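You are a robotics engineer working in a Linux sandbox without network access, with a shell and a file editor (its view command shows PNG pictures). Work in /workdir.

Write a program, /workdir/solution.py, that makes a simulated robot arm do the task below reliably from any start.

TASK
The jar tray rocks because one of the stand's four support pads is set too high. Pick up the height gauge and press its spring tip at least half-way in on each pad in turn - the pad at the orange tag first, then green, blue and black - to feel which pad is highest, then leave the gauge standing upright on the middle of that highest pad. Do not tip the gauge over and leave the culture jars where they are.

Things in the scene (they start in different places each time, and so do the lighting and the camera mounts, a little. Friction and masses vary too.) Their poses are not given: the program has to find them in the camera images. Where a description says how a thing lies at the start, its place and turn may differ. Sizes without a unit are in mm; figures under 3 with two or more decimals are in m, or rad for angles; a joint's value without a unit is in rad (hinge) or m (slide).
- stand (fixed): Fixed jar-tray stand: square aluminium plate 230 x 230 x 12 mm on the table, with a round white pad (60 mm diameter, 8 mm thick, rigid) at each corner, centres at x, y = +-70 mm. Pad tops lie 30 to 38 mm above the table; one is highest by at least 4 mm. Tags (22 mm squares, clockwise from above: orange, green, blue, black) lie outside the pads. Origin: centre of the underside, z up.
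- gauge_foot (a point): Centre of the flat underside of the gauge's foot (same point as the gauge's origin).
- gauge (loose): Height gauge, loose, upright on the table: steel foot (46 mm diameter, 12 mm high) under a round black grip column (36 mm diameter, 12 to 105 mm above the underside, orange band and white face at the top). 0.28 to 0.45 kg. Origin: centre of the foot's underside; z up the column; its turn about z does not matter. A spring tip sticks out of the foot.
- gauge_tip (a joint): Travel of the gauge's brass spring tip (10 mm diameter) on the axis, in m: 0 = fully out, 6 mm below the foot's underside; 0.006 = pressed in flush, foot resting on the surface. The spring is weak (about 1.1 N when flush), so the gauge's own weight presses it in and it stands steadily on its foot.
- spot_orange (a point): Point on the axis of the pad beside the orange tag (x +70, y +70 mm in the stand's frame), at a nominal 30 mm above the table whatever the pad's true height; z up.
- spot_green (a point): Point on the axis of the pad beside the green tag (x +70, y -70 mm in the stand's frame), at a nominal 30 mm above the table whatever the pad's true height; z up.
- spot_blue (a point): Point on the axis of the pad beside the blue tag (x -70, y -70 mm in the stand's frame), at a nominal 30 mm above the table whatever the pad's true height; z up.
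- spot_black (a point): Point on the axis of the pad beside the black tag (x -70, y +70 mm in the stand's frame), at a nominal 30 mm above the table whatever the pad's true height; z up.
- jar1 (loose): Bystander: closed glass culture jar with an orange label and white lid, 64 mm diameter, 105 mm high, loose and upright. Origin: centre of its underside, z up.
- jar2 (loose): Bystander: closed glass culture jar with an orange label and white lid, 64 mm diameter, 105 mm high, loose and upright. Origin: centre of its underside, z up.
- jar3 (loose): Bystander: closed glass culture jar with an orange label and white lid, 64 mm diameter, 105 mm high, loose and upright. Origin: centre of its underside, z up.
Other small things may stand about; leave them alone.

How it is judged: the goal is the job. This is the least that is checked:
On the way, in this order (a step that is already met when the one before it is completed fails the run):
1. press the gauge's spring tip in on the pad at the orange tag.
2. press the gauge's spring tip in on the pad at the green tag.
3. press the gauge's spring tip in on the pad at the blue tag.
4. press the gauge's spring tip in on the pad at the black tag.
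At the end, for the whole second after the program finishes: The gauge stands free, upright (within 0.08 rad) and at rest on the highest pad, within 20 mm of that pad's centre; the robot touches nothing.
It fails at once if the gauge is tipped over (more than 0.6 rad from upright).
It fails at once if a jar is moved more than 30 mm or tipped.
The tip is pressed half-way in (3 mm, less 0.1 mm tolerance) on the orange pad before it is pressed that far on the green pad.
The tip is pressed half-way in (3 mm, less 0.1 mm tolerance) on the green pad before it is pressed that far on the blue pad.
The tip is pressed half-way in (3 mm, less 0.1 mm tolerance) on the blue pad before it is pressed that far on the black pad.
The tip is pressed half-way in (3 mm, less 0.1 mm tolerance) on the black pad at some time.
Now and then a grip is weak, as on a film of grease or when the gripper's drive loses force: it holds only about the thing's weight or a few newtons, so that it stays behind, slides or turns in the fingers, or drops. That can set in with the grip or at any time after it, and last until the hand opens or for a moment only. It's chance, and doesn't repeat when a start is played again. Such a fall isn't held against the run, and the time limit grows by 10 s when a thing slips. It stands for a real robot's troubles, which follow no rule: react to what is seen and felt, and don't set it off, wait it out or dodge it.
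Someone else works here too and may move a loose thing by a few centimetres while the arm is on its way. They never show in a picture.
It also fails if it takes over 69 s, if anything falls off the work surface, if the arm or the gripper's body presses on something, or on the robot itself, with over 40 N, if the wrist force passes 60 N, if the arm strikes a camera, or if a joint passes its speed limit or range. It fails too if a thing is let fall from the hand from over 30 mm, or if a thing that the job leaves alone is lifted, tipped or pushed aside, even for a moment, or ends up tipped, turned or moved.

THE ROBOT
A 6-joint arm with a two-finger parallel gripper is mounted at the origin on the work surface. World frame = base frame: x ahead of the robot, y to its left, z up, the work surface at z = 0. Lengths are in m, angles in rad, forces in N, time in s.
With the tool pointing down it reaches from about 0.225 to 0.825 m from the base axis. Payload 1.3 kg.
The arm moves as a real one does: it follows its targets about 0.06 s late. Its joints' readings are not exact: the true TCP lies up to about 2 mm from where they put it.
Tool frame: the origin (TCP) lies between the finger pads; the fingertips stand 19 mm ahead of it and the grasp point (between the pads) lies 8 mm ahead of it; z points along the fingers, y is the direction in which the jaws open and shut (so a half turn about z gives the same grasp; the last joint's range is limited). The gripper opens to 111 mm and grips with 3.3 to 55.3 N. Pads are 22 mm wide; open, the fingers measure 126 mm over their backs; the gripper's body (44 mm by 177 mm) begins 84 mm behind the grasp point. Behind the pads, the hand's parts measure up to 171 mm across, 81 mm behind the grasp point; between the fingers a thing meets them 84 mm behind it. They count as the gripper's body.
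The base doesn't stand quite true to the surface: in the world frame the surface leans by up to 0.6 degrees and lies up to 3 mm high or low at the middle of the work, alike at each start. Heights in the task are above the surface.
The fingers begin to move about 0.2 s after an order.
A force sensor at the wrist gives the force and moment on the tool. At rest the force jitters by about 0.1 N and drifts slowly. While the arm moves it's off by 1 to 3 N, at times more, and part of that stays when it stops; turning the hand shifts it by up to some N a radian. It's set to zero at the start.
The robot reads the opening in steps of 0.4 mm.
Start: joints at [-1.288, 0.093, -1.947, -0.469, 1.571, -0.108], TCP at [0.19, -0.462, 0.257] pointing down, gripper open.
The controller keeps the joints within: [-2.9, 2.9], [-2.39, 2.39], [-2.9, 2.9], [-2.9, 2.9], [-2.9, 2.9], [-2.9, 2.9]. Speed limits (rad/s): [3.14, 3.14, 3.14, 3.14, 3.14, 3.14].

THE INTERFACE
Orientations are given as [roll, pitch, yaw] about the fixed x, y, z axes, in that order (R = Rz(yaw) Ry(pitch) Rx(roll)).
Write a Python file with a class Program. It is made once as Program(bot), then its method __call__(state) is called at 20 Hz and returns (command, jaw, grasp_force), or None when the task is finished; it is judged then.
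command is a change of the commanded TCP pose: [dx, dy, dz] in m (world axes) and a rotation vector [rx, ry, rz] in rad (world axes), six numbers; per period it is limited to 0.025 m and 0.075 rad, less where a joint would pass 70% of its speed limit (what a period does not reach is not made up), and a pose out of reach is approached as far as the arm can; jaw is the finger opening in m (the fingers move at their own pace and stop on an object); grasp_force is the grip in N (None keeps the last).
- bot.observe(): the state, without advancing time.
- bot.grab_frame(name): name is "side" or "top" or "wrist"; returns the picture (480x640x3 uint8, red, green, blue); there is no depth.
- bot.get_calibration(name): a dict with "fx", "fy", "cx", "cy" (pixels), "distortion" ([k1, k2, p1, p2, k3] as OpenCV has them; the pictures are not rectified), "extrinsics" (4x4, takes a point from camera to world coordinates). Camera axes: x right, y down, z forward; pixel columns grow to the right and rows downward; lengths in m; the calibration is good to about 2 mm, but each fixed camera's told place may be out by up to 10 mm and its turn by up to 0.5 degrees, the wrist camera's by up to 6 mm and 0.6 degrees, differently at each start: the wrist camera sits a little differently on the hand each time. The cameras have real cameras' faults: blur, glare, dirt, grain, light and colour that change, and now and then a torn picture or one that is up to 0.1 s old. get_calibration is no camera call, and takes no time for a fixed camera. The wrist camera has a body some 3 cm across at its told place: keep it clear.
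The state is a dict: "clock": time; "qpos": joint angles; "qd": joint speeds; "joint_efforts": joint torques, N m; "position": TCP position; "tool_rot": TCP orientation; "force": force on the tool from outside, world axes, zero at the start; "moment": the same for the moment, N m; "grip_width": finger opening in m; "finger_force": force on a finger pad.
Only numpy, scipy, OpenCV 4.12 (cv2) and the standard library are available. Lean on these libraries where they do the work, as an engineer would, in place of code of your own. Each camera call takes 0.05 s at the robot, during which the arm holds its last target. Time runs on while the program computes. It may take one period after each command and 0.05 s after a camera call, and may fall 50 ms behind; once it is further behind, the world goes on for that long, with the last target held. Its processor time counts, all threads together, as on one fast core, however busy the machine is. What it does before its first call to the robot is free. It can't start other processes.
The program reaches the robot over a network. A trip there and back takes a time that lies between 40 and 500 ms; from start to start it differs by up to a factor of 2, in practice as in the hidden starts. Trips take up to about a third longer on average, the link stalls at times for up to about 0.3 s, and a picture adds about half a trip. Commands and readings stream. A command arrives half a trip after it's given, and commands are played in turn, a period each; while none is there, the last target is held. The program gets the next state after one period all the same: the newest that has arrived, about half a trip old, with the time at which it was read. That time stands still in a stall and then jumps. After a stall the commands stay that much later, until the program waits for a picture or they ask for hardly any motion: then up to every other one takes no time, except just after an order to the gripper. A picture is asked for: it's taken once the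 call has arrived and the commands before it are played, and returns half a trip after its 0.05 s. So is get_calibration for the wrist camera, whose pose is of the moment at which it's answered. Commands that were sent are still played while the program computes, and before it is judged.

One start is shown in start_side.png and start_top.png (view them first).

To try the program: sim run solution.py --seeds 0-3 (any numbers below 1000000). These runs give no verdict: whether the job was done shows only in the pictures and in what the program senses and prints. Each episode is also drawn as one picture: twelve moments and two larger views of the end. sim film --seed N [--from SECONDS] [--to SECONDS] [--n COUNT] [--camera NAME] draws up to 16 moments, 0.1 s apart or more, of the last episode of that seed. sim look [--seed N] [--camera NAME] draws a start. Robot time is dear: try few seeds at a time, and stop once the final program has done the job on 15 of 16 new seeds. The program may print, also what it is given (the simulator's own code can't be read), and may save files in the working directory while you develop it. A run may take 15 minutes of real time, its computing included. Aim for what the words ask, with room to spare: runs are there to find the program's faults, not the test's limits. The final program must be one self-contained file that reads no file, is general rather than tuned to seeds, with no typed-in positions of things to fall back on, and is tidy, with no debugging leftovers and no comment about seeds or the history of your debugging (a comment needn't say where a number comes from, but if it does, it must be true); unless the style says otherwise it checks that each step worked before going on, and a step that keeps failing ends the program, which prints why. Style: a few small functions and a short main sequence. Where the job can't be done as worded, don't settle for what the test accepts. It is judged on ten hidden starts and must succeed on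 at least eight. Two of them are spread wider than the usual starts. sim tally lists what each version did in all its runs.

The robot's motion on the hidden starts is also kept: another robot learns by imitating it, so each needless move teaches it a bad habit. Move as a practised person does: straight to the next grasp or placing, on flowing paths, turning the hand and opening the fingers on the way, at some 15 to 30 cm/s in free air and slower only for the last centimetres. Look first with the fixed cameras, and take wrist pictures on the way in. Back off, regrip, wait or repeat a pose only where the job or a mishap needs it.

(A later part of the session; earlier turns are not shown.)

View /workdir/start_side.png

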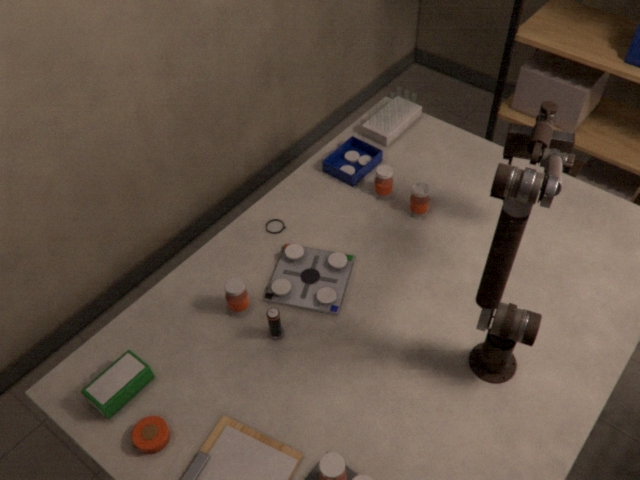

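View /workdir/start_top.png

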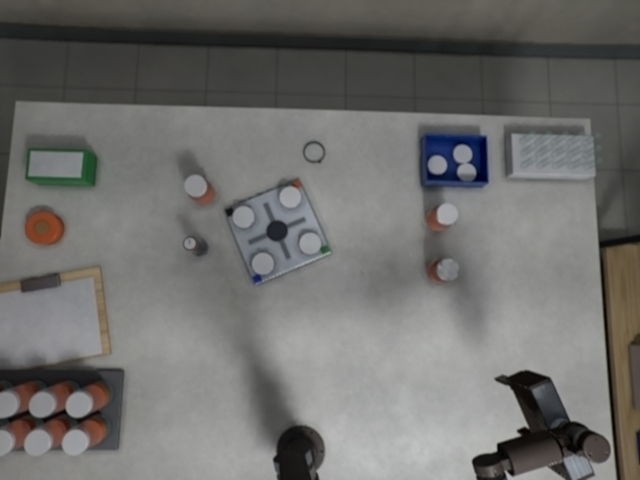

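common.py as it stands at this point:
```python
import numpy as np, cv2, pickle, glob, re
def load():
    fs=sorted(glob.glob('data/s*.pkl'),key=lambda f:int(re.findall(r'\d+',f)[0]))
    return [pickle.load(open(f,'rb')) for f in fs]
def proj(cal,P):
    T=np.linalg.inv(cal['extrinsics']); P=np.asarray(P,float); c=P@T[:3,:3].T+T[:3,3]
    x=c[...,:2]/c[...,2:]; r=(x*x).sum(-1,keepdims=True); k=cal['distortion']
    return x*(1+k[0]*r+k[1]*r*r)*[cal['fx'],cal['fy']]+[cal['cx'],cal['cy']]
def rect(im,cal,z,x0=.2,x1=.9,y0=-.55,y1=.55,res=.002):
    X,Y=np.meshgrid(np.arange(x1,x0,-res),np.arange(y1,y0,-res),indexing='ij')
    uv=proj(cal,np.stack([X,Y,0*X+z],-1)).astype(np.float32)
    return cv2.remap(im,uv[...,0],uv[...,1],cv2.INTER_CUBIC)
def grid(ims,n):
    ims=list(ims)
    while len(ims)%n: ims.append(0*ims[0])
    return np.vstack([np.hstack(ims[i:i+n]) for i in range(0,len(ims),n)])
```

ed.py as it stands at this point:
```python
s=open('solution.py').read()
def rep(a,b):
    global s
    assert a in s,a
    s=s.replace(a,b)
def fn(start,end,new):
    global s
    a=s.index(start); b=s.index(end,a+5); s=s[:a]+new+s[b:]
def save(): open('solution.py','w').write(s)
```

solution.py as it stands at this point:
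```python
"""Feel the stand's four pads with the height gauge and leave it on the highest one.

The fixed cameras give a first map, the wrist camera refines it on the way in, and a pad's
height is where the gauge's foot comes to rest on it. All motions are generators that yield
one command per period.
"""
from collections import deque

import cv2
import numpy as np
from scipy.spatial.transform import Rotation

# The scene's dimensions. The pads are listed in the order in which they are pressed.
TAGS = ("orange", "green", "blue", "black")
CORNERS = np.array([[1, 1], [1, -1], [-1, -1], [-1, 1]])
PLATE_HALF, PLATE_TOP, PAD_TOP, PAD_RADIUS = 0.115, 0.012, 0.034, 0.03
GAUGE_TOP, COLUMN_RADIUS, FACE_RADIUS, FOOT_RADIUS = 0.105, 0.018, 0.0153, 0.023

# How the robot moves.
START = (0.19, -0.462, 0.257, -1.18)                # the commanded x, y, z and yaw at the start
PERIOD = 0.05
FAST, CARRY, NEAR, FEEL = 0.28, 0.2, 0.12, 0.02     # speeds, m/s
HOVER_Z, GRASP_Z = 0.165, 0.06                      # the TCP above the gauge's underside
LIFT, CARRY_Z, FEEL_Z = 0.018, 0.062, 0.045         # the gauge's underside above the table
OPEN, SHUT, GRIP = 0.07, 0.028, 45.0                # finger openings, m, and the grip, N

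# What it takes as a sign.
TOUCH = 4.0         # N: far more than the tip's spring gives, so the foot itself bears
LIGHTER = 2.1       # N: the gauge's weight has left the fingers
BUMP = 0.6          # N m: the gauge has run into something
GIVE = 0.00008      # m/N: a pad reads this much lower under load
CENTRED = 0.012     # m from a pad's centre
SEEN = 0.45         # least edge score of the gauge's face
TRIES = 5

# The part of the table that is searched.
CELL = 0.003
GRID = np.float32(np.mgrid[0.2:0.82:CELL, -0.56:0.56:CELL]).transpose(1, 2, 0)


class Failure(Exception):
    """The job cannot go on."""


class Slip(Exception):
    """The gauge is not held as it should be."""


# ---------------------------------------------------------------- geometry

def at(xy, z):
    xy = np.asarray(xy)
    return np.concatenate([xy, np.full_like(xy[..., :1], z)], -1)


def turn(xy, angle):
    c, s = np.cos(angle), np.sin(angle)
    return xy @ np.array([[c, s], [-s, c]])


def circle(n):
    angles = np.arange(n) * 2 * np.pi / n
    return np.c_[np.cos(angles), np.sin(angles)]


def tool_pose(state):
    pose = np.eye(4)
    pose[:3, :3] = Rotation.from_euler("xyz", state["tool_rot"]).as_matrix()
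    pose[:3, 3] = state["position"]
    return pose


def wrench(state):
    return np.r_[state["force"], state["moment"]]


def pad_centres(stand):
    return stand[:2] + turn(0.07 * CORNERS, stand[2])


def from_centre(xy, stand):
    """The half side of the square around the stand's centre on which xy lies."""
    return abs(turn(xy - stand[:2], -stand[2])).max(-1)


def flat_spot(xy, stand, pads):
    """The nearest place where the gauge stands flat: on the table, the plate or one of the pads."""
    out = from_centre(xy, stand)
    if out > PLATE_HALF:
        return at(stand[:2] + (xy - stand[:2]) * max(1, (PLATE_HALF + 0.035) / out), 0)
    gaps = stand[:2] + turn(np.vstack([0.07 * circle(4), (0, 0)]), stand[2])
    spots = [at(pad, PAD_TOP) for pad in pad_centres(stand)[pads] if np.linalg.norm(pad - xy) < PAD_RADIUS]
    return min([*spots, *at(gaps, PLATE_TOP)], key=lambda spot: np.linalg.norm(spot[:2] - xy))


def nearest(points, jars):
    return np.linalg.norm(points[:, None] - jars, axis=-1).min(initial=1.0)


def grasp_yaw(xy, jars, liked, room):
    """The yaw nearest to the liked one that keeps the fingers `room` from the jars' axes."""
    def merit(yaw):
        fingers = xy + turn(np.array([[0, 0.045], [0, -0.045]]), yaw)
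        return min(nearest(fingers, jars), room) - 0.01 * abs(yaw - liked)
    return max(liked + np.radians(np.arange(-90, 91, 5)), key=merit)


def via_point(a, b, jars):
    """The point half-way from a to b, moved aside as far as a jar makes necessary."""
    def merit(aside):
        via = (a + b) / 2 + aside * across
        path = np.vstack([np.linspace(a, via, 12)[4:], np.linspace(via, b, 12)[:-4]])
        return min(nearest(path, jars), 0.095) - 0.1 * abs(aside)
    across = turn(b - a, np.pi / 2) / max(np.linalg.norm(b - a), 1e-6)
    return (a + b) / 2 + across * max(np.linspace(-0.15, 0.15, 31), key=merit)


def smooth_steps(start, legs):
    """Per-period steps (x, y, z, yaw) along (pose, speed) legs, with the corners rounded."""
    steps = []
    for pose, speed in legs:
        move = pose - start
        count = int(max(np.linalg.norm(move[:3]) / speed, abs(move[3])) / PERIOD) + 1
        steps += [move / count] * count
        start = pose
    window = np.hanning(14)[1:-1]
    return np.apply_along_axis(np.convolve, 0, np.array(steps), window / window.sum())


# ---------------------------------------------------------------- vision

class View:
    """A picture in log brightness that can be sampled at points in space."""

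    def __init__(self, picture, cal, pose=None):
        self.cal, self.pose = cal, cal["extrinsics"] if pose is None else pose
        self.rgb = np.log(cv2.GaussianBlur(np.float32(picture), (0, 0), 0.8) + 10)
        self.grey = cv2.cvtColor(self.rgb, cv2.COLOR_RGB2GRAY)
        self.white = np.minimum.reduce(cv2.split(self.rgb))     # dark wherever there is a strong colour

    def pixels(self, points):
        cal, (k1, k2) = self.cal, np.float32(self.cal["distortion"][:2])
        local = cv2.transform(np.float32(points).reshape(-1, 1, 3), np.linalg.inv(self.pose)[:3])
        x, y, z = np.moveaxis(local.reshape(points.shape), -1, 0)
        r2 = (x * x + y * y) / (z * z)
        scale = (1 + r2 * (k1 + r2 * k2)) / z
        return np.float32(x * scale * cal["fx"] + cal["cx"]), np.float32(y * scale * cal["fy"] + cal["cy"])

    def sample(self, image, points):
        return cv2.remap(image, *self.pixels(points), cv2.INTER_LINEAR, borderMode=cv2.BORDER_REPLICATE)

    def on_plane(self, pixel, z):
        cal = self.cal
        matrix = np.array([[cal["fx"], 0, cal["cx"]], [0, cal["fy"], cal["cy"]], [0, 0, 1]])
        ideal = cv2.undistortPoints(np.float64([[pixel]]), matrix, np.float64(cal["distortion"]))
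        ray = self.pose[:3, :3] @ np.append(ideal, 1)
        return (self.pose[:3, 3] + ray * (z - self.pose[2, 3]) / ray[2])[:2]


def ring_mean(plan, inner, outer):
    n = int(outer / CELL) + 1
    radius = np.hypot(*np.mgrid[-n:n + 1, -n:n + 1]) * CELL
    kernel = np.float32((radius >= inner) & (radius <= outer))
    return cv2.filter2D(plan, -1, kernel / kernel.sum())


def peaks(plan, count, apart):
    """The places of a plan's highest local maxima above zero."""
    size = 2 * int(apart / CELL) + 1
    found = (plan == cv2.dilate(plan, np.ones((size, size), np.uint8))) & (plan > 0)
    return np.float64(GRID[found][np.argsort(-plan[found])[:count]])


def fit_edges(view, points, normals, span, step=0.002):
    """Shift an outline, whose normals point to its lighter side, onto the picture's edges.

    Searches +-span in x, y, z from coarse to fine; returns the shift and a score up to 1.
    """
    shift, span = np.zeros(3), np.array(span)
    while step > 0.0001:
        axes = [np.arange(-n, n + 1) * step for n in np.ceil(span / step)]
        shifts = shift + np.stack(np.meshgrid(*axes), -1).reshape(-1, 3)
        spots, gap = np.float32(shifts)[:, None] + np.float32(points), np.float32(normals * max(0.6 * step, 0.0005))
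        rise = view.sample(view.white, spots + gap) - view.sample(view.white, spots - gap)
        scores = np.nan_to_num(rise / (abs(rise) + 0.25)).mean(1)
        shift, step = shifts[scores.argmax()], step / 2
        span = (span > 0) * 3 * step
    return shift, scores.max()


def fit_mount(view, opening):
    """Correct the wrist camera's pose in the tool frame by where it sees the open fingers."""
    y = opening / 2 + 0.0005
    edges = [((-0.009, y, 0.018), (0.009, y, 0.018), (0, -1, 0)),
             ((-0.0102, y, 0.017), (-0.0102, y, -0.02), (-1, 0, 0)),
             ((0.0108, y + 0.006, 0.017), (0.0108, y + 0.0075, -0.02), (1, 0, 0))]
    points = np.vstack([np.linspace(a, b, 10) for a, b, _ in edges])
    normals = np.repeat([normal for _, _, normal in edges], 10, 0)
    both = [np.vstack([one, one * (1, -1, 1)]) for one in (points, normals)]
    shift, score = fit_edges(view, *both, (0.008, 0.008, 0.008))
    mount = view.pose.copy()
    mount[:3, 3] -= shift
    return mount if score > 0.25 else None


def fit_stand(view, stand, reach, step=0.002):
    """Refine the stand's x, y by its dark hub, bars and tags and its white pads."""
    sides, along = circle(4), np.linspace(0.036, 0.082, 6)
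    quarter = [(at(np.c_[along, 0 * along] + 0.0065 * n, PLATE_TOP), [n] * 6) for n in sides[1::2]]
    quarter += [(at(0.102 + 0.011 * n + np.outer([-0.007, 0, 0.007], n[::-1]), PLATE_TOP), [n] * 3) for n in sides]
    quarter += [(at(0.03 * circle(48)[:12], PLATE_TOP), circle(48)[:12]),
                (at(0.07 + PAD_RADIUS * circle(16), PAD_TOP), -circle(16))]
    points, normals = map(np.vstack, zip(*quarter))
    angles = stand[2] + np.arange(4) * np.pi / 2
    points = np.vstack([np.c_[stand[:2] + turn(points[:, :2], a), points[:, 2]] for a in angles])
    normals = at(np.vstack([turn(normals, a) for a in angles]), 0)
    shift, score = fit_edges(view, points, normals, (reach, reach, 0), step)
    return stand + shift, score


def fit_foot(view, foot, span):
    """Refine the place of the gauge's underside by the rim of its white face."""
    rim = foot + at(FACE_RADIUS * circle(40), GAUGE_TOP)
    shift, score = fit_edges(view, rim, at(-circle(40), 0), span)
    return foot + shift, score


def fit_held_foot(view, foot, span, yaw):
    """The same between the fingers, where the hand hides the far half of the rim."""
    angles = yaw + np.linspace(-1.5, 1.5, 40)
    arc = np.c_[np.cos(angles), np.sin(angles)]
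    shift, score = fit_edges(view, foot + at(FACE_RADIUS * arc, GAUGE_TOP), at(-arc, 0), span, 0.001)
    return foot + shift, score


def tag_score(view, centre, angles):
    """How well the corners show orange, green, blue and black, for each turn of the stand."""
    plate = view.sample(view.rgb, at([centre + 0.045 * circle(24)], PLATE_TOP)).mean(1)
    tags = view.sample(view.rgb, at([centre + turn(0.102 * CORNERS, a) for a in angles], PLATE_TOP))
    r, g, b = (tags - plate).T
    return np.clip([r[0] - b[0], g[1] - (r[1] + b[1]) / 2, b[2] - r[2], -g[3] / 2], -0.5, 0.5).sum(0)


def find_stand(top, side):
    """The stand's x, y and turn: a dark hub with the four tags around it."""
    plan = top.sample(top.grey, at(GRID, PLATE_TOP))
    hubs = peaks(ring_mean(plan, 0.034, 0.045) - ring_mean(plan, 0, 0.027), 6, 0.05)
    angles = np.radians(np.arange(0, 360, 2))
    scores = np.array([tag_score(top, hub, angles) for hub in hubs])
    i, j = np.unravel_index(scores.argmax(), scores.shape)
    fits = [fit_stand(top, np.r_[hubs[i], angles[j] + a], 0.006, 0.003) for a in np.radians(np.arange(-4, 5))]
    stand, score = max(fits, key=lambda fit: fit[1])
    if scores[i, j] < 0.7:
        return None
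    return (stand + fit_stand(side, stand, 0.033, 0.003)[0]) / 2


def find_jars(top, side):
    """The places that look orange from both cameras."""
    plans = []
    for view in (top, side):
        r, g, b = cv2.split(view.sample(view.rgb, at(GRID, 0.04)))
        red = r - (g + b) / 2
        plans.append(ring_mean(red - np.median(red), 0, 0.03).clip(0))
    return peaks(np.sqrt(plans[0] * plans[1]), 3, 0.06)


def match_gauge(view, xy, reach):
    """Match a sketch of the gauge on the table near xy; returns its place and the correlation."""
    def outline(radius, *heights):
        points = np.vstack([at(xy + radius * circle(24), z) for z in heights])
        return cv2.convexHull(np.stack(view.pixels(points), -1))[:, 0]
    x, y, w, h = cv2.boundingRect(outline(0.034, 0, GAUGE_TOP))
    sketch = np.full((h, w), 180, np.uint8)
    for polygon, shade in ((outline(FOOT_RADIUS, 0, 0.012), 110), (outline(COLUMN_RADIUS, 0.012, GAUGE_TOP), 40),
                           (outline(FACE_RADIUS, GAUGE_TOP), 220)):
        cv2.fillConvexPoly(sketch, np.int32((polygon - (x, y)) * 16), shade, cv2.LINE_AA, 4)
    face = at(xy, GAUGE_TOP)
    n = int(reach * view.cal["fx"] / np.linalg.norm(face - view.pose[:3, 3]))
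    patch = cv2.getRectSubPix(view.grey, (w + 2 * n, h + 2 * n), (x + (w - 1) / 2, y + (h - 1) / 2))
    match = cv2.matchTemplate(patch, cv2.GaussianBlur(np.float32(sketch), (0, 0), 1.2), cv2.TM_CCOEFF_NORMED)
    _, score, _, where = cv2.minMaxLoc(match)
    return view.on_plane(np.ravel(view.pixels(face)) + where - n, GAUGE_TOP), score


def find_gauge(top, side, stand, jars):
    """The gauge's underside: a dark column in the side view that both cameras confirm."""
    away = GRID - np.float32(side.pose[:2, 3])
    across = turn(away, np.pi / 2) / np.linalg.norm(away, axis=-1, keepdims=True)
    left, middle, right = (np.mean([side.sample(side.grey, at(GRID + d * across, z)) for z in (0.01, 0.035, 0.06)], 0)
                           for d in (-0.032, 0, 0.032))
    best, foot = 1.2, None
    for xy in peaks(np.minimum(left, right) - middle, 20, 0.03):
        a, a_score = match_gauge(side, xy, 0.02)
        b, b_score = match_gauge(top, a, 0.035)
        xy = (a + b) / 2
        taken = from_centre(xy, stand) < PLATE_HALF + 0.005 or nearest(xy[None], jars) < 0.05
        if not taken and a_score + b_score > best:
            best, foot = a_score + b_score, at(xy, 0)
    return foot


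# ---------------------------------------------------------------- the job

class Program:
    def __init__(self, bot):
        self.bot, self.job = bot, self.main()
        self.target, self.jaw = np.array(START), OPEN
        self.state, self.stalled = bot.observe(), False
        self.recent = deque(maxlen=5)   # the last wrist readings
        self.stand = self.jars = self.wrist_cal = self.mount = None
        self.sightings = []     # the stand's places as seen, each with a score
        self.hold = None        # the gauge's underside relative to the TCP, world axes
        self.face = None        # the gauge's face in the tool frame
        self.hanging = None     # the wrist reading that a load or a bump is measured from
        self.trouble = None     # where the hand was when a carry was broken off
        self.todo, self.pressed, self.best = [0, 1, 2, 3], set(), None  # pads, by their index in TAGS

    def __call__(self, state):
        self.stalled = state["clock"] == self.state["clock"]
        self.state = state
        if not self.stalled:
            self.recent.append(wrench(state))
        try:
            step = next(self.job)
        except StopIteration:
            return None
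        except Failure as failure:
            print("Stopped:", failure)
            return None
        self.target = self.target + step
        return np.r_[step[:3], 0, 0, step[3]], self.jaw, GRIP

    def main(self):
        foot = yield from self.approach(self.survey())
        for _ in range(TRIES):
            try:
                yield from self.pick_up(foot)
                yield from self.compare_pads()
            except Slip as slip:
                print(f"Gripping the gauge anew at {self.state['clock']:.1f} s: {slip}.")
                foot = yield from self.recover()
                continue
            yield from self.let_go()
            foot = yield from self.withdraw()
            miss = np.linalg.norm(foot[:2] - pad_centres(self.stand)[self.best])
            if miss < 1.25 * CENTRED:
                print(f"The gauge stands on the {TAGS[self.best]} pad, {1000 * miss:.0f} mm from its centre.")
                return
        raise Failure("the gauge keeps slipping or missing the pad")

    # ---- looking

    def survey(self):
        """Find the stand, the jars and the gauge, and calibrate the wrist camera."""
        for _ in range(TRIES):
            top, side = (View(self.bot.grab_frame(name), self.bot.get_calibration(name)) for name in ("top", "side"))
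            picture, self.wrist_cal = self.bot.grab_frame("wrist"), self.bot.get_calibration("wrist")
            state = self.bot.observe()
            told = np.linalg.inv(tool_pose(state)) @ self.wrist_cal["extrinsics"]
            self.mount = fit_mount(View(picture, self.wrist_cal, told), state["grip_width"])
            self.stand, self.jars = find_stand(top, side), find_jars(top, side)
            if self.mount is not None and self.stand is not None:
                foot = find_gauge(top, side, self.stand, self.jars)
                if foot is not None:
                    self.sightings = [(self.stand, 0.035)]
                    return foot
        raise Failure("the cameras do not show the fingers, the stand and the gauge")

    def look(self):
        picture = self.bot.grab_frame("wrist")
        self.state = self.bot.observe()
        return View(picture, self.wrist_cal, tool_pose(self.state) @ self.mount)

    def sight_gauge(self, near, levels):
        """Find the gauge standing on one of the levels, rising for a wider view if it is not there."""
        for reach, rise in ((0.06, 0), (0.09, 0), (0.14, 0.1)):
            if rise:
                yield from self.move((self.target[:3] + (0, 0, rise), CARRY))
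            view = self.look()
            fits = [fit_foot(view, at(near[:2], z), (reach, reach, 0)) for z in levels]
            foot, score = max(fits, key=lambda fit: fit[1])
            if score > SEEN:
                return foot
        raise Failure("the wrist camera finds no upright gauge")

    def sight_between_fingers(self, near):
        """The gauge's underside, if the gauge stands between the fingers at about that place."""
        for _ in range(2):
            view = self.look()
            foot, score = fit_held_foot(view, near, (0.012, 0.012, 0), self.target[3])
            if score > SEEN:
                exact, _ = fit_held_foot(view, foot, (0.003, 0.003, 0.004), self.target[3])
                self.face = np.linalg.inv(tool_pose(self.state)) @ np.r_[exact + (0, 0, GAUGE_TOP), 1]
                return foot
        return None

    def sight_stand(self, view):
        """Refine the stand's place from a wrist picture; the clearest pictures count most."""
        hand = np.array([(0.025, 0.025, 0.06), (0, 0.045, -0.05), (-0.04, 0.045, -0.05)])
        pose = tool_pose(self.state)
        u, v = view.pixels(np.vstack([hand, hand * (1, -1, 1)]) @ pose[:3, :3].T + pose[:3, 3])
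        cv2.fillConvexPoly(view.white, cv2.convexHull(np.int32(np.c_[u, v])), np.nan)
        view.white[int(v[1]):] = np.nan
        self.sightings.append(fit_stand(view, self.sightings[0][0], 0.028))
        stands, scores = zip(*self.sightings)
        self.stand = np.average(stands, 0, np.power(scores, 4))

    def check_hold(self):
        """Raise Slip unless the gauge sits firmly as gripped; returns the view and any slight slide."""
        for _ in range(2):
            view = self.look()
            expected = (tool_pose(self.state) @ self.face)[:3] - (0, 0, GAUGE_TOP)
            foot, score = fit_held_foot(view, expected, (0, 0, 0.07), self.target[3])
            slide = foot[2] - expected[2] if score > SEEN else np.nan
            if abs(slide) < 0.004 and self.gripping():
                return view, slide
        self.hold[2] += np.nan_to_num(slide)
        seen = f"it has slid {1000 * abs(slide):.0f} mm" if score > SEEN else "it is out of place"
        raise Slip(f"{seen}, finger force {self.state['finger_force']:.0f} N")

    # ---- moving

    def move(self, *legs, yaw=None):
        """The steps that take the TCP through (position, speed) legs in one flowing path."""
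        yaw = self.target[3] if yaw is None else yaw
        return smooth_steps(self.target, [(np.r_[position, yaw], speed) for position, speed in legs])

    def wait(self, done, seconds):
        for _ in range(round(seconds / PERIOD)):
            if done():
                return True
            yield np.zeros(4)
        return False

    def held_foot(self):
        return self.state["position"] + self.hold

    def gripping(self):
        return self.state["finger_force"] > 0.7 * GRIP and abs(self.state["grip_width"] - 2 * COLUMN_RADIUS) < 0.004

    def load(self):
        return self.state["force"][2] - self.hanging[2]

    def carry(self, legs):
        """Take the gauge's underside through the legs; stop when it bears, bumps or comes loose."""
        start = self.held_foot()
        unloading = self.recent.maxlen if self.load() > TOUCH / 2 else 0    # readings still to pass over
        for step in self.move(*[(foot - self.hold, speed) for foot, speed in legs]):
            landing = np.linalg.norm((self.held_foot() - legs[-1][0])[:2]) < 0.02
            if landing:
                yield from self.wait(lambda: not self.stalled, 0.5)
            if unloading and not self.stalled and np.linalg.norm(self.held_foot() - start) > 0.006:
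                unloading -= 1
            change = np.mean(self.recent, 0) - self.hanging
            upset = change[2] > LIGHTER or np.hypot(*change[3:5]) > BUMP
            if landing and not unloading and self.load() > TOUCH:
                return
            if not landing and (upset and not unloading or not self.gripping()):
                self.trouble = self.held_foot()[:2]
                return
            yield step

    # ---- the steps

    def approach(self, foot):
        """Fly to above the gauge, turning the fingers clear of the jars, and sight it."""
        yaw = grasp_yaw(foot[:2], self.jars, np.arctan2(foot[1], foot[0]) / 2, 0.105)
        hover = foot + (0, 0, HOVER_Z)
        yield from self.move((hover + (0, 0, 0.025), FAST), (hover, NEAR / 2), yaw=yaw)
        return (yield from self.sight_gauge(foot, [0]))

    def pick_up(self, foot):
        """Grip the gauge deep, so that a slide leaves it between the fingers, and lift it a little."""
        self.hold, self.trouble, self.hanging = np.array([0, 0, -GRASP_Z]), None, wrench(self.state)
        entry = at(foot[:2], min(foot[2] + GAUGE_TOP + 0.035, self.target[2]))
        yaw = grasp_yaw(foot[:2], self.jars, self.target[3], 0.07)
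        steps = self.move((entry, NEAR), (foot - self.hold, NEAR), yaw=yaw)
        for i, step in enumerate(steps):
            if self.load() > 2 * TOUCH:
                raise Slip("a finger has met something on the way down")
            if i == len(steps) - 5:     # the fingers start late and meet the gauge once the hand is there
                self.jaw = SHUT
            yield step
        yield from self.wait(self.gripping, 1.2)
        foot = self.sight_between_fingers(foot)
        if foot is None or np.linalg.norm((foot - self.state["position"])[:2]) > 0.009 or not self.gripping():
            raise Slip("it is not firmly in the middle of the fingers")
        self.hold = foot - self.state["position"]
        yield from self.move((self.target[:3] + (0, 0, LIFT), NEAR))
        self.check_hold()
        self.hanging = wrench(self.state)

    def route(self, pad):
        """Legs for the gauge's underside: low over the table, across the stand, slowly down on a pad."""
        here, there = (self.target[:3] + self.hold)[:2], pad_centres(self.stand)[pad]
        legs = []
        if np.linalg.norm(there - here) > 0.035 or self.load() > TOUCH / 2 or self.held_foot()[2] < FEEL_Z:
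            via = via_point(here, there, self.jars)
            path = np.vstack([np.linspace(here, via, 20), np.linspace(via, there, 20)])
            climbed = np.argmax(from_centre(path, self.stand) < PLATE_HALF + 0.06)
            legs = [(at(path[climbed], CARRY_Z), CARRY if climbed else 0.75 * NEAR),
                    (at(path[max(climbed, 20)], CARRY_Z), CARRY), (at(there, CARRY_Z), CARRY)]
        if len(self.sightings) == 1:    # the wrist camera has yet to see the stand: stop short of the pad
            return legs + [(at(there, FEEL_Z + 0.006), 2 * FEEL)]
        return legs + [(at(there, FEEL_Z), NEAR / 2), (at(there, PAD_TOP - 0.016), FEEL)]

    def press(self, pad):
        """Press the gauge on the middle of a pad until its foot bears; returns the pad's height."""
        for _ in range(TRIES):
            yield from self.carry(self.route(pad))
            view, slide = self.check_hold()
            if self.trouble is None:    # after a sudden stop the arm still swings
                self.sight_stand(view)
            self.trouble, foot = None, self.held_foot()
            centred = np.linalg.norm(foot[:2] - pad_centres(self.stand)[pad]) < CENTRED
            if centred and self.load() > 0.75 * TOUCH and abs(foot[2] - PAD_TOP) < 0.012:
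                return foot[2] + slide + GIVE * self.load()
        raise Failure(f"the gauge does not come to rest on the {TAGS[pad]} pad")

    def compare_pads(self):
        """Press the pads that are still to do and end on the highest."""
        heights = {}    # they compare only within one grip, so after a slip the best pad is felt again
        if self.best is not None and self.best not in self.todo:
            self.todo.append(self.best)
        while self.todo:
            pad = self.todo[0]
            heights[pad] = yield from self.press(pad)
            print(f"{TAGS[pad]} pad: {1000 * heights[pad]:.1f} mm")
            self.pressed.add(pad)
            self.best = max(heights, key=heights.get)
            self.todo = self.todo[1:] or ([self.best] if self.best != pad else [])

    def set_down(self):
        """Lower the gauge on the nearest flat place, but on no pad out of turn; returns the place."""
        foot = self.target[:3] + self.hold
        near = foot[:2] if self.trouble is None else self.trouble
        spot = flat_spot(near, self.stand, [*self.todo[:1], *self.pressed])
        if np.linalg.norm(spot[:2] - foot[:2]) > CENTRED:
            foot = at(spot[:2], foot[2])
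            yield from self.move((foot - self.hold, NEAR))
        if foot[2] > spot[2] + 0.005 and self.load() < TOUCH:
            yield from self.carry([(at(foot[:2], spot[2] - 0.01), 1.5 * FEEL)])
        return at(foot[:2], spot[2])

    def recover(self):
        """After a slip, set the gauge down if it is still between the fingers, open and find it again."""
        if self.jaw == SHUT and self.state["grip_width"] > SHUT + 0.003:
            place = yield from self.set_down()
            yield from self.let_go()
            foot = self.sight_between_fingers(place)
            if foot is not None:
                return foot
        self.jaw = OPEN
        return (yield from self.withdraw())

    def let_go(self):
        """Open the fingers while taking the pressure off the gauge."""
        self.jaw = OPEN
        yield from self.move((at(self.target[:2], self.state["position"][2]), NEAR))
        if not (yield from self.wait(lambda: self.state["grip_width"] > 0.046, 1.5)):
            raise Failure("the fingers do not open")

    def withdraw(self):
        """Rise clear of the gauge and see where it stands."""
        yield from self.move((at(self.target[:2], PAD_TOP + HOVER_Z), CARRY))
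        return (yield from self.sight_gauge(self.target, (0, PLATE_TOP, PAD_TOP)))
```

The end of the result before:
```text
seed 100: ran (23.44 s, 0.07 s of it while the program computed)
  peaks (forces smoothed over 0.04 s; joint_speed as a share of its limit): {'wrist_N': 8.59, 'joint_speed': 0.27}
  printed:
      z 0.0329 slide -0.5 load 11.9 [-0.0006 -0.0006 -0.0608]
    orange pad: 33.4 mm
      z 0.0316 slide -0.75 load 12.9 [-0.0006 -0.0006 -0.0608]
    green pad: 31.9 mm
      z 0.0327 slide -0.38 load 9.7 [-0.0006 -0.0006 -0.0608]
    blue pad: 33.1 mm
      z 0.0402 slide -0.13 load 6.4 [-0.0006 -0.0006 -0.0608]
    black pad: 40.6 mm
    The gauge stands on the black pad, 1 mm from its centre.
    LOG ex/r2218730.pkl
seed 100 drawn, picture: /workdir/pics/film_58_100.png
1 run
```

```bash
cd /workdir; cat > t8.py <<'E'
from common import *
import solution as S
for f in sorted(glob.glob('ex/r*.pkl'))[8:]:
    L,P,cal,mount,stand=pickle.load(open(f,'rb')); out=[]; ref=None; n0=0
    T=np.array([l['clock'] for l in L]); Z=np.array([l['position'][2] for l in L]); F=np.array([l['force'][2] for l in L])
    for n,im,_,st in P:
        if n!='wrist': continue
        if not .03<st['grip_width']<.04: ref=None; continue
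        v=S.View(im,cal,np.diag([1,-1,-1,1.])@mount)
        if ref is None:
            r2,sc=S.fit_held_foot(v,np.array([0,0,-.0605]),(.012,.012,0),0)
            ref,sc3=S.fit_held_foot(v,r2,(.003,.003,.004),0); out.append('|'); n0=0; continue
        p,sc=S.fit_held_foot(v,ref,(0,0,.07),0); n0+=1
        if n0==1: h=st['force'][2]; out.append('L%.1f'%((p-ref)[2]*1e3)); ref=p; continue
        load=st['force'][2]-h; s='%.1f'%((p-ref)[2]*1e3+.06*load)
        if load>3:
            k=np.searchsorted(T,st['clock']-.01)-1; j=k-8+np.argmax(F[k-8:k+1]-h>4)
            s+='[%d %.1f %.1f]'%(load,(Z[j]-st['position'][2])*1e3,(Z[j]-Z[k:k+6].min())*1e3)
        out.append(s)
    print(f[4:11],*out)
E
python3 t8.py
```

```text
2211113 | L0.0 0.1 -0.0[12 0.0 0.0] 0.2[14 0.0 0.0] -0.1[19 0.1 0.1] -0.1[7 -0.0 0.0]
2211145 | L0.0 -0.4 -0.4[9 0.0 0.0] -0.6[15 0.0 0.0] -0.3[13 0.0 0.0] -1.0[20 0.1 0.1] -0.3[24 0.0 0.0]
2211160 | L-0.1 0.1 0.2[13 0.0 0.1] 0.1[11 0.0 0.0] 0.3[11 0.0 0.0] 0.5[12 0.0 0.0] 0.5[4 0.0 0.1]
2211163 | L0.0 -0.1 0.0[10 0.0 0.0] 0.2[16 0.0 0.0] -0.3[12 0.1 0.1] -0.4[12 0.1 0.1] 0.1[12 0.0 0.1]
2211411 | L0.1 -0.0 0.1[9 0.1 0.1] -0.4[14 0.1 0.1] -0.4[13 0.1 0.1] -0.5[10 0.0 0.0] -0.3[11 0.0 0.0]
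2211441 | L0.3 0.2 -0.3[15 0.1 0.1] -0.5[10 0.0 0.0] -0.4[12 0.0 0.0] -0.2[17 0.0 0.0] -0.2[8 0.0 0.0]
2211450 | L0.4 0.0 0.2[12 0.0 0.0] -0.3[11 0.0 0.0] -0.0[10 0.0 0.0] 0.5[12 0.0 0.0] -0.1[14 0.0 0.0]
2211474 | L0.0 0.5 1.3[11 0.1 0.2] 1.2[13 0.1 0.1] 1.1[9 0.2 0.2] 1.0[8 0.1 0.1] 1.1[13 0.1 0.1]
2212509 | L0.0 -0.5 -0.4[9 0.0 0.0] -64.9[3 -17.9 -15.7] 12.0
2212633 | L-18.8 0.1 | L0.1 -0.1 -0.2[9 0.1 0.1] 0.5[10 0.2 0.3] 0.0[10 0.5 0.5] 1.0[10 0.4 0.4] 1.9[10 1.0 1.0]
2212664 | L0.0 -60.5[4 -0.3 1.4] -56.5[3 1.2 1.4] | L1.3 -9.0 -8.9 | L-0.1 -0.1 0.0[6 0.0 0.0] 0.3[13 0.0 0.0] 0.2[13 0.0 0.1] -0.1[10 0.0 0.0]
2212726 | L0.5 -0.0 -0.5[8 0.2 0.2] -5.7[4 -4.2 0.3] -12.7 | L-16.8 -0.2 | L0.0 -0.1[10 0.0 0.0] -0.5[12 0.0 0.0] -0.6[12 0.1 0.1] -0.1[8 0.0 0.1] -0.2[8 0.1 0.1]
2214394 | L-18.3 0.2 | L0.1 0.0 0.3[7 0.0 0.0] 13.2 11.1
2214415 | L0.1 -0.1 -0.1 | L0.1 0.0 -0.5[14 0.1 0.1] -0.4[9 0.1 0.1] -0.3[12 0.1 0.1] -0.3[13 0.1 0.1] -0.5[14 0.1 0.1]
2214438 | L-17.4 -0.0 | L0.1 -0.2 0.1 -0.3[11 4.8 4.8] -0.3[8 4.4 4.4] -0.1[8 5.4 5.4] 0.1[8 7.6 7.6] 0.3
2214481 | L0.0 -0.5 -0.4[9 0.0 0.0] -30.5[21 0.2 0.3] -30.6[21 0.2 0.3] | L-0.1 0.2[11 0.0 0.0] -0.1[15 0.0 0.0] -0.2[15 0.1 0.1] -0.5[12 0.0 0.0] 0.1[12 0.0 0.0]
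2215831 | L0.5 -0.0 -0.2[9 0.2 0.2] -0.2[9 0.9 1.0] -0.9[4 -1.0 2.1] -10.0 | L0.1 -0.6[9 0.2 0.2] -0.1[9 0.7 0.7] 1.4[8 0.1 0.1] 1.0[9 0.2 0.3]
2215850 | L0.0 -0.5 -0.4[9 0.0 0.0] -39.0 -39.0 | L0.5 -0.8[10 0.1 0.1] -0.3[12 0.5 0.5] 1.1[10 0.1 0.1] 1.1[9 0.1 0.1] 1.7[12 0.6 0.6]
2216207 | L0.1 0.8 0.8[12 0.0 0.0] 0.4[10 0.0 0.0] -0.2[9 0.1 0.1] 0.7[8 0.0 0.0] -0.0[10 0.1 0.1]
2216218 | L0.1 -0.2 -0.1[8 0.0 0.1] -0.2[13 0.0 0.0] -0.5[11 0.1 0.1] -0.4[10 0.0 0.0] -0.3[11 0.1 0.1]
2216226 | L0.0 0.1 0.7[10 0.0 0.0] -0.4[12 0.0 0.0] -0.0[10 0.0 0.0] 0.2[12 0.0 0.0] -0.0[11 0.0 0.0]
2216227 | L-0.1 0.1 -0.2[6 0.0 0.0] 0.2[11 0.0 0.0] 0.3[8 0.0 0.0] -0.3[11 0.0 0.0] -0.3[13 0.0 0.0]
2216526 | L0.0 0.1 0.2[11 0.0 0.0] 0.1[12 0.0 0.0] 0.1[7 0.1 0.1] 0.0[8 0.0 0.1] 0.3[8 0.1 0.1]
2216550 | L0.0 0.0 0.2[9 0.0 0.1] -0.0[12 0.0 0.0] 0.1[13 0.1 0.1] -0.1[8 0.1 0.1] 0.3[13 0.1 0.1]
2218730 | L0.0 0.1 0.1[11 0.1 0.1] -0.1[12 0.1 0.1] 0.1[9 0.0 0.1] 0.3[6 -0.0 0.0]
```

```bash
cd /workdir; python3 - <<'E'
from ed import *
rep("GIVE = 0.00008      # m/N: a pad reads this much lower under load\n","SLIDE = 0.002       # m: a shift in the fingers that would spoil the comparison of the pads\nGIVE = 0.00006      # m/N: the shift that the wrist camera sees in a firm grip under load\n")
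fn("    def check_hold(","    # ---- moving",'''    def check_hold(self, tolerance):
        """Take a wrist picture and raise Slip unless the gauge sits firmly as it was gripped."""
        for _ in range(2):
            view = self.look()
            expected = (tool_pose(self.state) @ self.face)[:3] - (0, 0, GAUGE_TOP)
            foot, score = fit_held_foot(view, expected, (0, 0, 0.07), self.target[3])
            slide = foot[2] - expected[2] + GIVE * self.load()
            if score > SEEN and abs(slide) < tolerance and self.gripping():
                return view
        grip = f"finger force {self.state['finger_force']:.0f} N"
        if score <= SEEN:
            raise Slip(f"it is out of place, {grip}")
        self.hold[2] += slide
        raise Slip(f"it has slid {1000 * abs(slide):.0f} mm, {grip}")

''')
rep("""        self.hold = foot - self.state["position"]
""","""        self.hold, self.creep = foot - self.state["position"], 0.0
""")
rep("        self.check_hold()\n","        self.check_hold(SLIDE)\n")
rep("        self.face = None ","        self.creep = 0.0        # how far the presses have pushed the gauge up in this grip\n        self.face = None ")
fn("    def press(","    def set_down(",'''    def press(self, pad, tolerance):
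        """Press the gauge on the middle of a pad until its foot bears; returns the pad's height."""
        for _ in range(TRIES):
            yield from self.carry(self.route(pad))
            touched = self.held_foot()[2] if self.load() > TOUCH else None
            view = self.check_hold(tolerance)
            if self.trouble is None:    # after a sudden stop the arm still swings
                self.sight_stand(view)
            self.trouble, foot = None, self.held_foot()
            if self.load() < 0.75 * TOUCH:
                continue
            if touched is not None:     # a hand that sinks on after the touch slides along the gauge
                self.creep += touched - foot[2]
            if abs(self.creep) > tolerance:
                raise Slip("it gives way in the fingers")
            if np.linalg.norm(foot[:2] - pad_centres(self.stand)[pad]) < CENTRED and abs(foot[2] - PAD_TOP) < 0.012:
                return foot[2] + self.creep
        raise Failure(f"the gauge does not come to rest on the {TAGS[pad]} pad")

    def compare_pads(self):
        """Press the pads that are still to do and end on the highest."""
        heights = {}    # they compare only within one grip, so after a slip the best pad is felt again
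        if self.best is not None and self.best not in self.todo:
            self.todo.append(self.best)
        while self.todo != [self.best]:
            pad = self.todo[0]
            heights[pad] = yield from self.press(pad, SLIDE)
            print(f"{TAGS[pad]} pad: {1000 * heights[pad]:.1f} mm")
            self.pressed.add(pad)
            self.best = max(heights, key=heights.get)
            self.todo = self.todo[1:] or [self.best]
            if self.todo == [pad]:
                return
        yield from self.press(self.best, 4 * SLIDE)

''')
save()
E
awk 'length>120' solution.py; sed -e 's|^                return foot\[2\] + self.creep|                print("  creep %.2f load %.1f"%(self.creep*1e3, self.load()))\n&|' -e 's|^            if score > SEEN and abs(slide) < tol|            print("  slide %.1f"%(slide*1e3),end="")\n&|' solution.py > s2.py; cat s2.py devtail.py > dev.py; sim run dev.py --seeds 108-110 | grep -v -e drawn -e printed;  (cat s2.py devtail.py; echo "MODES={(0,0):(7.9,99,'drive')}"; cat slip.py) > devs.py; sim run devs.py --seeds 7
```

```text
seed 108: ran (25.59 s, 0.22 s of it while the program computed)
  peaks (forces smoothed over 0.04 s; joint_speed as a share of its limit): {'wrist_N': 7.61, 'joint_speed': 0.26}; upsets: ['gauge was moved 27 mm at 3.1 s']
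      slide -0.1  slide -0.0  slide 0.2  creep 0.02 load 9.4
    orange pad: 39.6 mm
      slide 0.2  creep 0.02 load 10.1
    green pad: 33.1 mm
      slide 0.4  creep 0.01 load 10.6
    blue pad: 32.1 mm
      slide 0.4  creep 0.03 load 8.1
    black pad: 32.2 mm
      slide -0.2  creep 0.05 load 9.5
    The gauge stands on the orange pad, 1 mm from its centre.
    LOG ex/r2219857.pkl
seed 109: ran (28.3 s, 0.17 s of it while the program computed)
  peaks (forces smoothed over 0.04 s; joint_speed as a share of its limit): {'wrist_N': 8.09, 'joint_speed': 0.31}
      slide -13.4  slide -13.3Gripping the gauge anew at 7.5 s: it has slid 13 mm, finger force 14 N.
      slide -0.4  slide 0.4  slide 0.2  creep 0.04 load 7.9
    orange pad: 34.3 mm
      slide 0.2  creep 0.07 load 12.0
    green pad: 38.6 mm
      slide 0.1  creep 0.14 load 12.2
    blue pad: 32.9 mm
      slide 0.4  creep 0.15 load 6.6
    black pad: 33.1 mm
      slide 0.5  creep 0.16 load 9.7
    The gauge stands on the green pad, 3 mm from its centre.
    LOG ex/r2219937.pkl
seed 110: ran (24.92 s, 0.18 s of it while the program computed)
  peaks (forces smoothed over 0.04 s; joint_speed as a share of its limit): {'wrist_N': 7.47, 'joint_speed': 0.26}
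      slide -0.2  slide 0.1  slide 0.2  creep 0.06 load 9.2
    orange pad: 32.7 mm
      slide 0.2  creep 0.10 load 7.8
    green pad: 33.0 mm
      slide 0.7  creep 0.12 load 10.0
    blue pad: 37.7 mm
      slide 0.5  creep 0.15 load 10.9
    black pad: 31.3 mm
      slide 0.5  creep 0.22 load 7.6
    The gauge stands on the blue pad, 1 mm from its centre.
    LOG ex/r2219856.pkl
3 run
seed 7: ran (30.85 s, 0.08 s of it while the program computed)
  peaks (forces smoothed over 0.04 s; joint_speed as a share of its limit): {'wrist_N': 14.88, 'joint_speed': 0.27}
  printed:
    MODE (7.9, 99, 'drive')
      slide -0.1  slide 0.1  slide 0.1  creep -0.01 load 4.5
    orange pad: 32.5 mm
      slide 0.1  creep 0.07 load 17.9
    green pad: 32.0 mm
      slide -2.5  slide -5.8Gripping the gauge anew at 14.9 s: it is out of place, finger force 0 N.
      slide -0.2  slide -0.4  creep 0.07 load 9.4
    blue pad: 38.9 mm
      slide -0.7  creep 0.12 load 8.9
    black pad: 34.5 mm
      slide -0.3  creep 0.15 load 9.8
    orange pad: 34.4 mm
      slide -0.5  creep 0.21 load 10.1
    The gauge stands on the blue pad, 2 mm from its centre.
    LOG ex/r2220358.pkl
seed 7 drawn, picture: /workdir/pics/film_62_7.png
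1 run
```

```bash
cd /workdir; sim run solution.py --seeds 200-207 > final.log; sim run solution.py --seeds 208-215 >> final.log; grep -v -e drawn -e printed final.log | sed 's/  peaks (forces.*limit)://' | awk '/^seed/{printf "\n"} {printf "%s |",$0}' | sed 's/  */ /g; s/ pad:/:/g'
```

```text

seed 200: ran (26.92 s, 0.12 s of it while the program computed) | {'wrist_N': 12.3, 'joint_speed': 0.25} | orange: 32.5 mm | green: 38.3 mm | blue: 31.2 mm | black: 32.1 mm | The gauge stands on the green pad, 4 mm from its centre. |
seed 201: ran (25.1 s, 0.12 s of it while the program computed) | {'wrist_N': 8.57, 'joint_speed': 0.28} | orange: 38.1 mm | green: 33.0 mm | blue: 33.7 mm | black: 31.8 mm | The gauge stands on the orange pad, 4 mm from its centre. |
seed 202: ran (24.21 s, 0.12 s of it while the program computed) | {'wrist_N': 8.88, 'joint_speed': 0.25} | orange: 38.4 mm | green: 33.5 mm | blue: 32.9 mm | black: 32.2 mm | The gauge stands on the orange pad, 2 mm from its centre. |
seed 203: ran (27.13 s, 0.07 s of it while the program computed) | {'wrist_N': 19.72, 'joint_speed': 0.3}; upsets: ['gauge was moved 23 mm at 4.0 s'] | orange: 32.8 mm | green: 32.4 mm | blue: 38.0 mm | black: 32.9 mm | The gauge stands on the blue pad, 4 mm from its centre. |
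seed 204: ran (25.25 s, 0.07 s of it while the program computed) | {'wrist_N': 7.0, 'joint_speed': 0.27} | orange: 38.9 mm | green: 32.2 mm | blue: 31.9 mm | black: 33.6 mm | The gauge stands on the orange pad, 1 mm from its centre. |
seed 205: ran (25.82 s, 0.13 s of it while the program computed) | {'wrist_N': 15.09, 'joint_speed': 0.35}; upsets: ['gauge was moved 21 mm at 3.5 s'] | orange: 31.1 mm | green: 31.0 mm | blue: 36.6 mm | black: 32.0 mm | The gauge stands on the blue pad, 5 mm from its centre. |
seed 206: ran (25.34 s, 0.13 s of it while the program computed) | {'wrist_N': 9.16, 'joint_speed': 0.25}; upsets: ['gauge was moved 22 mm at 3.2 s'] | orange: 40.1 mm | green: 33.3 mm | blue: 32.7 mm | black: 32.9 mm | The gauge stands on the orange pad, 2 mm from its centre. |
seed 207: ran (23.77 s, 0.12 s of it while the program computed) | {'wrist_N': 9.32, 'joint_speed': 0.24}; upsets: ['gauge was moved 16 mm at 2.8 s'] | orange: 38.4 mm | green: 32.4 mm | blue: 32.5 mm | black: 30.9 mm | The gauge stands on the orange pad, 4 mm from its centre. |8 run |
seed 208: ran (25.03 s, 0.16 s of it while the program computed) | {'wrist_N': 7.25, 'joint_speed': 0.25} | orange: 32.0 mm | green: 31.6 mm | blue: 38.6 mm | black: 30.4 mm | The gauge stands on the blue pad, 2 mm from its centre. |
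seed 209: ran (25.87 s, 0.17 s of it while the program computed) | {'wrist_N': 13.93, 'joint_speed': 0.32} | orange: 39.8 mm | green: 31.9 mm | blue: 33.3 mm | black: 33.6 mm | The gauge stands on the orange pad, 2 mm from its centre. |
seed 210: ran (24.58 s, 0.19 s of it while the program computed) | {'wrist_N': 8.43, 'joint_speed': 0.23}; upsets: ['gauge was moved 23 mm at 3.6 s'] | orange: 30.0 mm | green: 32.2 mm | blue: 37.3 mm | black: 30.8 mm | The gauge stands on the blue pad, 3 mm from its centre. |
seed 211: ran (25.93 s, 0.19 s of it while the program computed) | {'wrist_N': 8.53, 'joint_speed': 0.39}; upsets: ['gauge was moved 22 mm at 4.0 s'] | orange: 39.4 mm | green: 33.2 mm | blue: 33.2 mm | black: 31.7 mm | The gauge stands on the orange pad, 3 mm from its centre. |
seed 212: ran (22.47 s, 0.12 s of it while the program computed) | {'wrist_N': 9.92, 'joint_speed': 0.29} | orange: 32.6 mm | green: 33.2 mm | blue: 33.6 mm | black: 40.0 mm | The gauge stands on the black pad, 1 mm from its centre. |
seed 213: ran (24.92 s, 0.12 s of it while the program computed) | {'wrist_N': 12.14, 'joint_speed': 0.25} | orange: 40.0 mm | green: 33.6 mm | blue: 31.8 mm | black: 31.6 mm | The gauge stands on the orange pad, 2 mm from its centre. |
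seed 214: ran (25.61 s, 0.12 s of it while the program computed) | {'wrist_N': 12.8, 'joint_speed': 0.27}; upsets: ['gauge was moved 24 mm at 3.2 s'] | orange: 32.1 mm | green: 32.2 mm | blue: 40.0 mm | black: 33.4 mm | The gauge stands on the blue pad, 2 mm from its centre. |
seed 215: ran (23.75 s, 0.13 s of it while the program computed) | {'wrist_N': 13.1, 'joint_speed': 0.24}; upsets: ['gauge was moved 25 mm at 3.3 s'] | orange: 32.2 mm | green: 31.7 mm | blue: 32.8 mm | black: 38.8 mm | The gauge stands on the black pad, 1 mm from its centre. |8 run |
```

```bash
cd /workdir; python3 - <<'E'
from common import *
ims=[]
for s in range(200,216):
    im=cv2.imread(glob.glob(f'pics/film_*_{s}.png')[0])[675:,:600]
    ims.append(cv2.putText(cv2.resize(im,(480,360)),str(s),(400,30),0,.9,(0,0,255),2))
cv2.imwrite('m.png',grid(ims,4))
E
sim tally; grep -n -i -e seed -e DEV -e 'open(' solution.py; wc -l solution.py
```

View /workdir/m.png

```text
versions 1-3: 17 runs
version 4, dev.py: 4 runs, on seeds 0-3; peak wrist force 10 N, highest fall 0 mm, largest shift of a thing to be left alone 0 mm
version 5, dev.py: 4 runs, on seeds 0-3; peak wrist force 20 N, highest fall 10 mm, largest shift of a thing to be left alone 0 mm
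version 6, dev.py: 8 runs, on seeds 3-10; peak wrist force 21 N, highest fall 0 mm, largest shift of a thing to be left alone 0 mm
version 7, devs.py: 4 runs, on seeds 4-7; peak wrist force 10 N, highest fall 33 mm, largest shift of a thing to be left alone 0 mm
version 8, devs.py: 4 runs, on seeds 6-9; peak wrist force 24 N, highest fall 8 mm, largest shift of a thing to be left alone 32 mm
version 9, devs.py: 2 runs, on seeds 6-7; peak wrist force 9 N, highest fall 4 mm, largest shift of a thing to be left alone 0 mm
version 10, dev.py: 6 runs, on seeds 11-16; peak wrist force 10 N, highest fall 0 mm, largest shift of a thing to be left alone 0 mm
version 11, solution.py: 8 runs, on seeds 100-107; peak wrist force 14 N, highest fall 0 mm, largest shift of a thing to be left alone 0 mm
version 12, dev.py: 1 runs, on seeds 100; peak wrist force 9 N, highest fall 0 mm, largest shift of a thing to be left alone 0 mm
version 13, dev.py: 3 runs, on seeds 108-110; peak wrist force 8 N, highest fall 0 mm, largest shift of a thing to be left alone 0 mm
version 14, devs.py: 1 runs, on seeds 7; peak wrist force 15 N, highest fall 0 mm, largest shift of a thing to be left alone 0 mm
version 15, solution.py as it stands: 16 runs, on seeds 200-215; peak wrist force 20 N, highest fall 0 mm, largest shift of a thing to be left alone 0 mm
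580 solution.py
```

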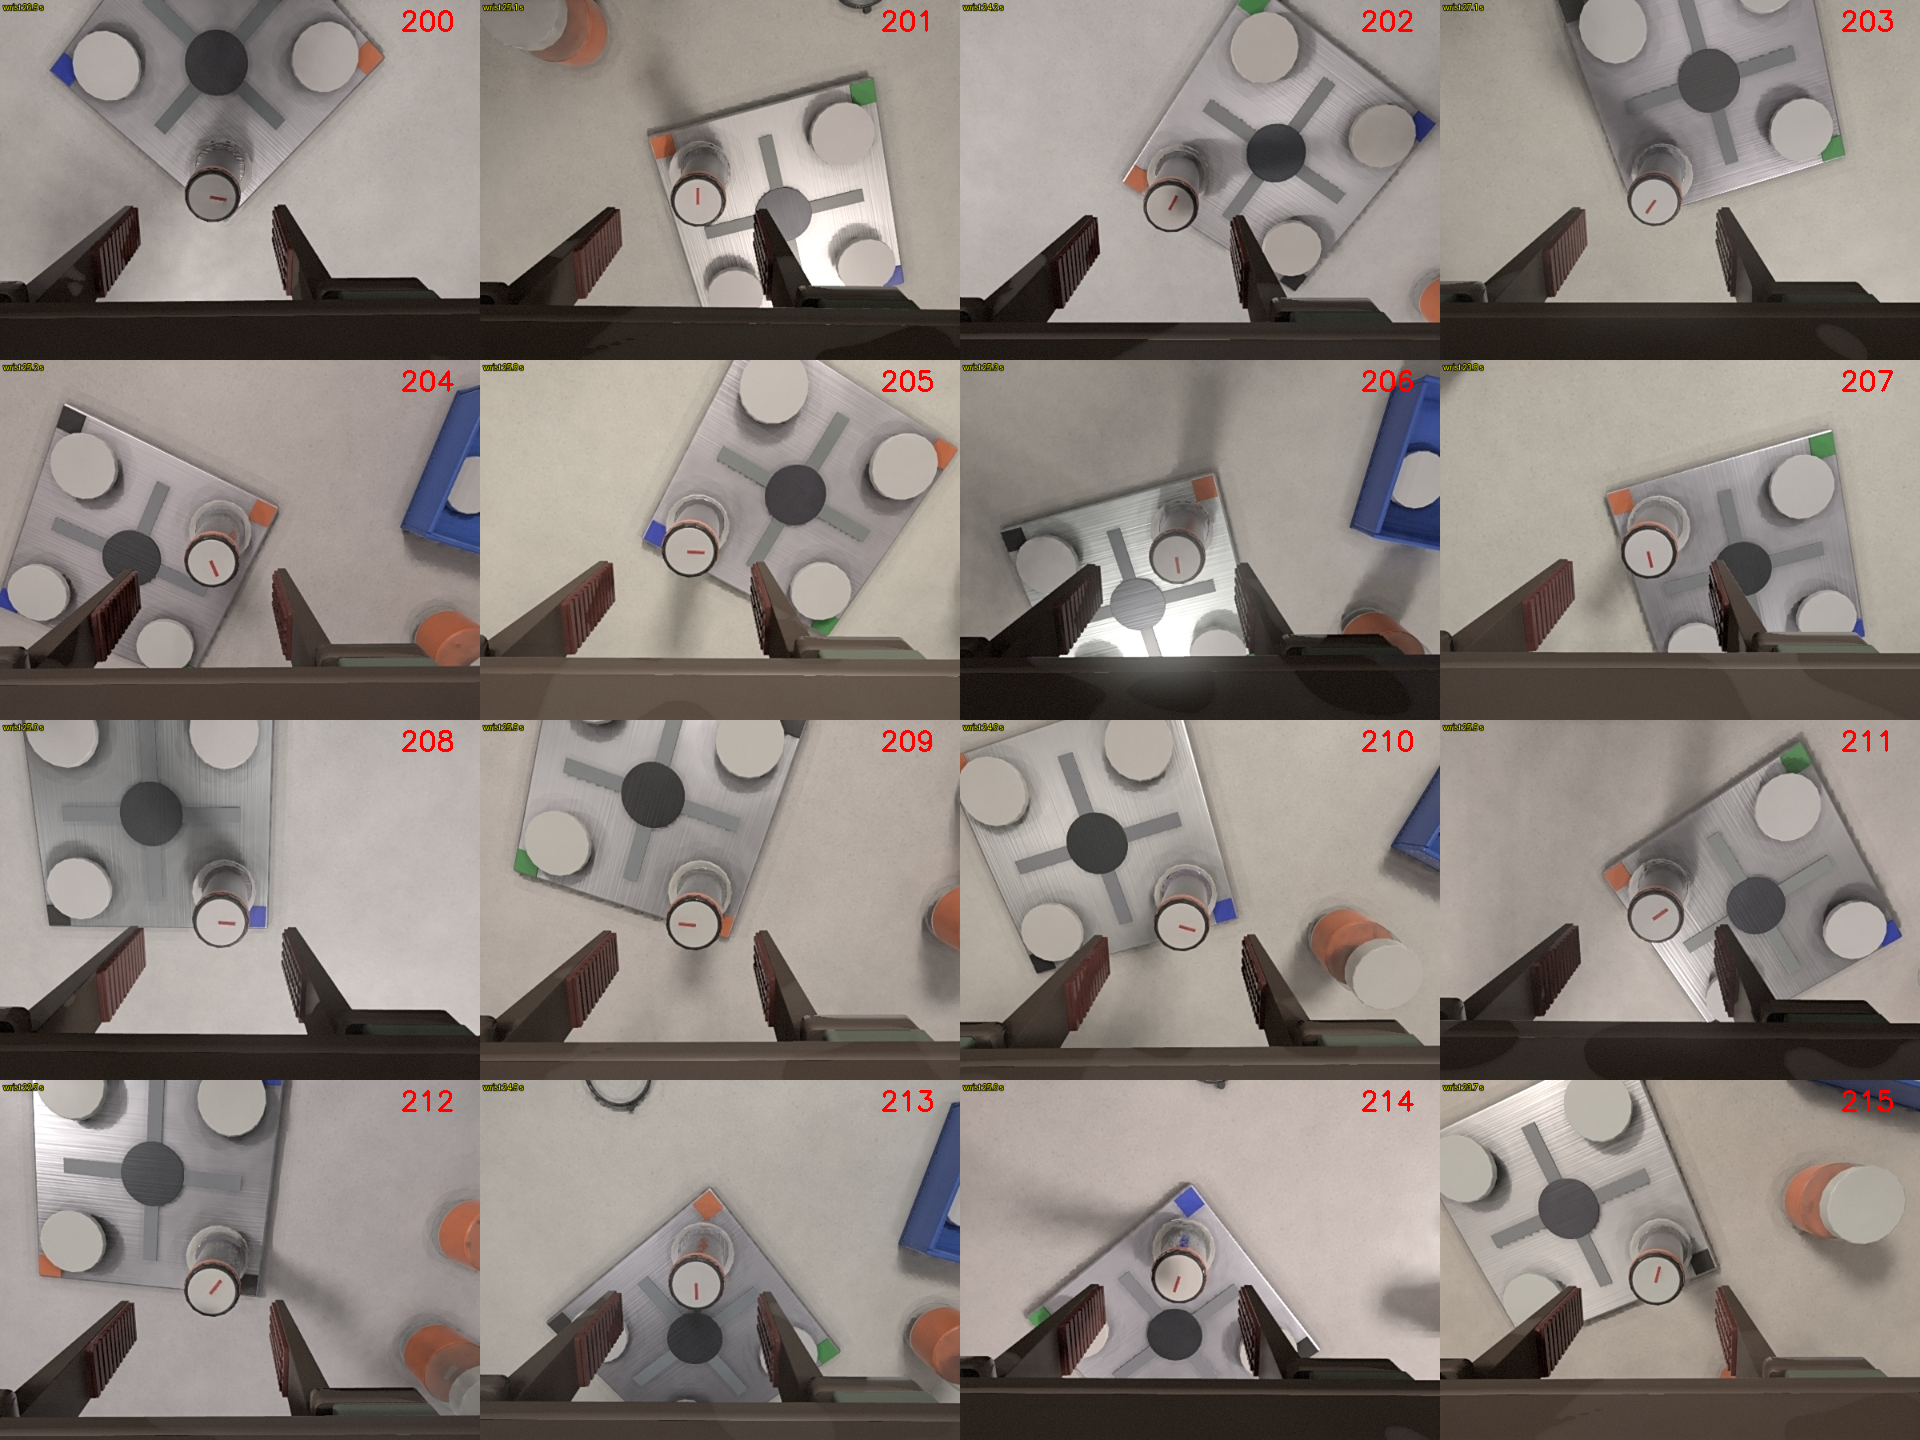

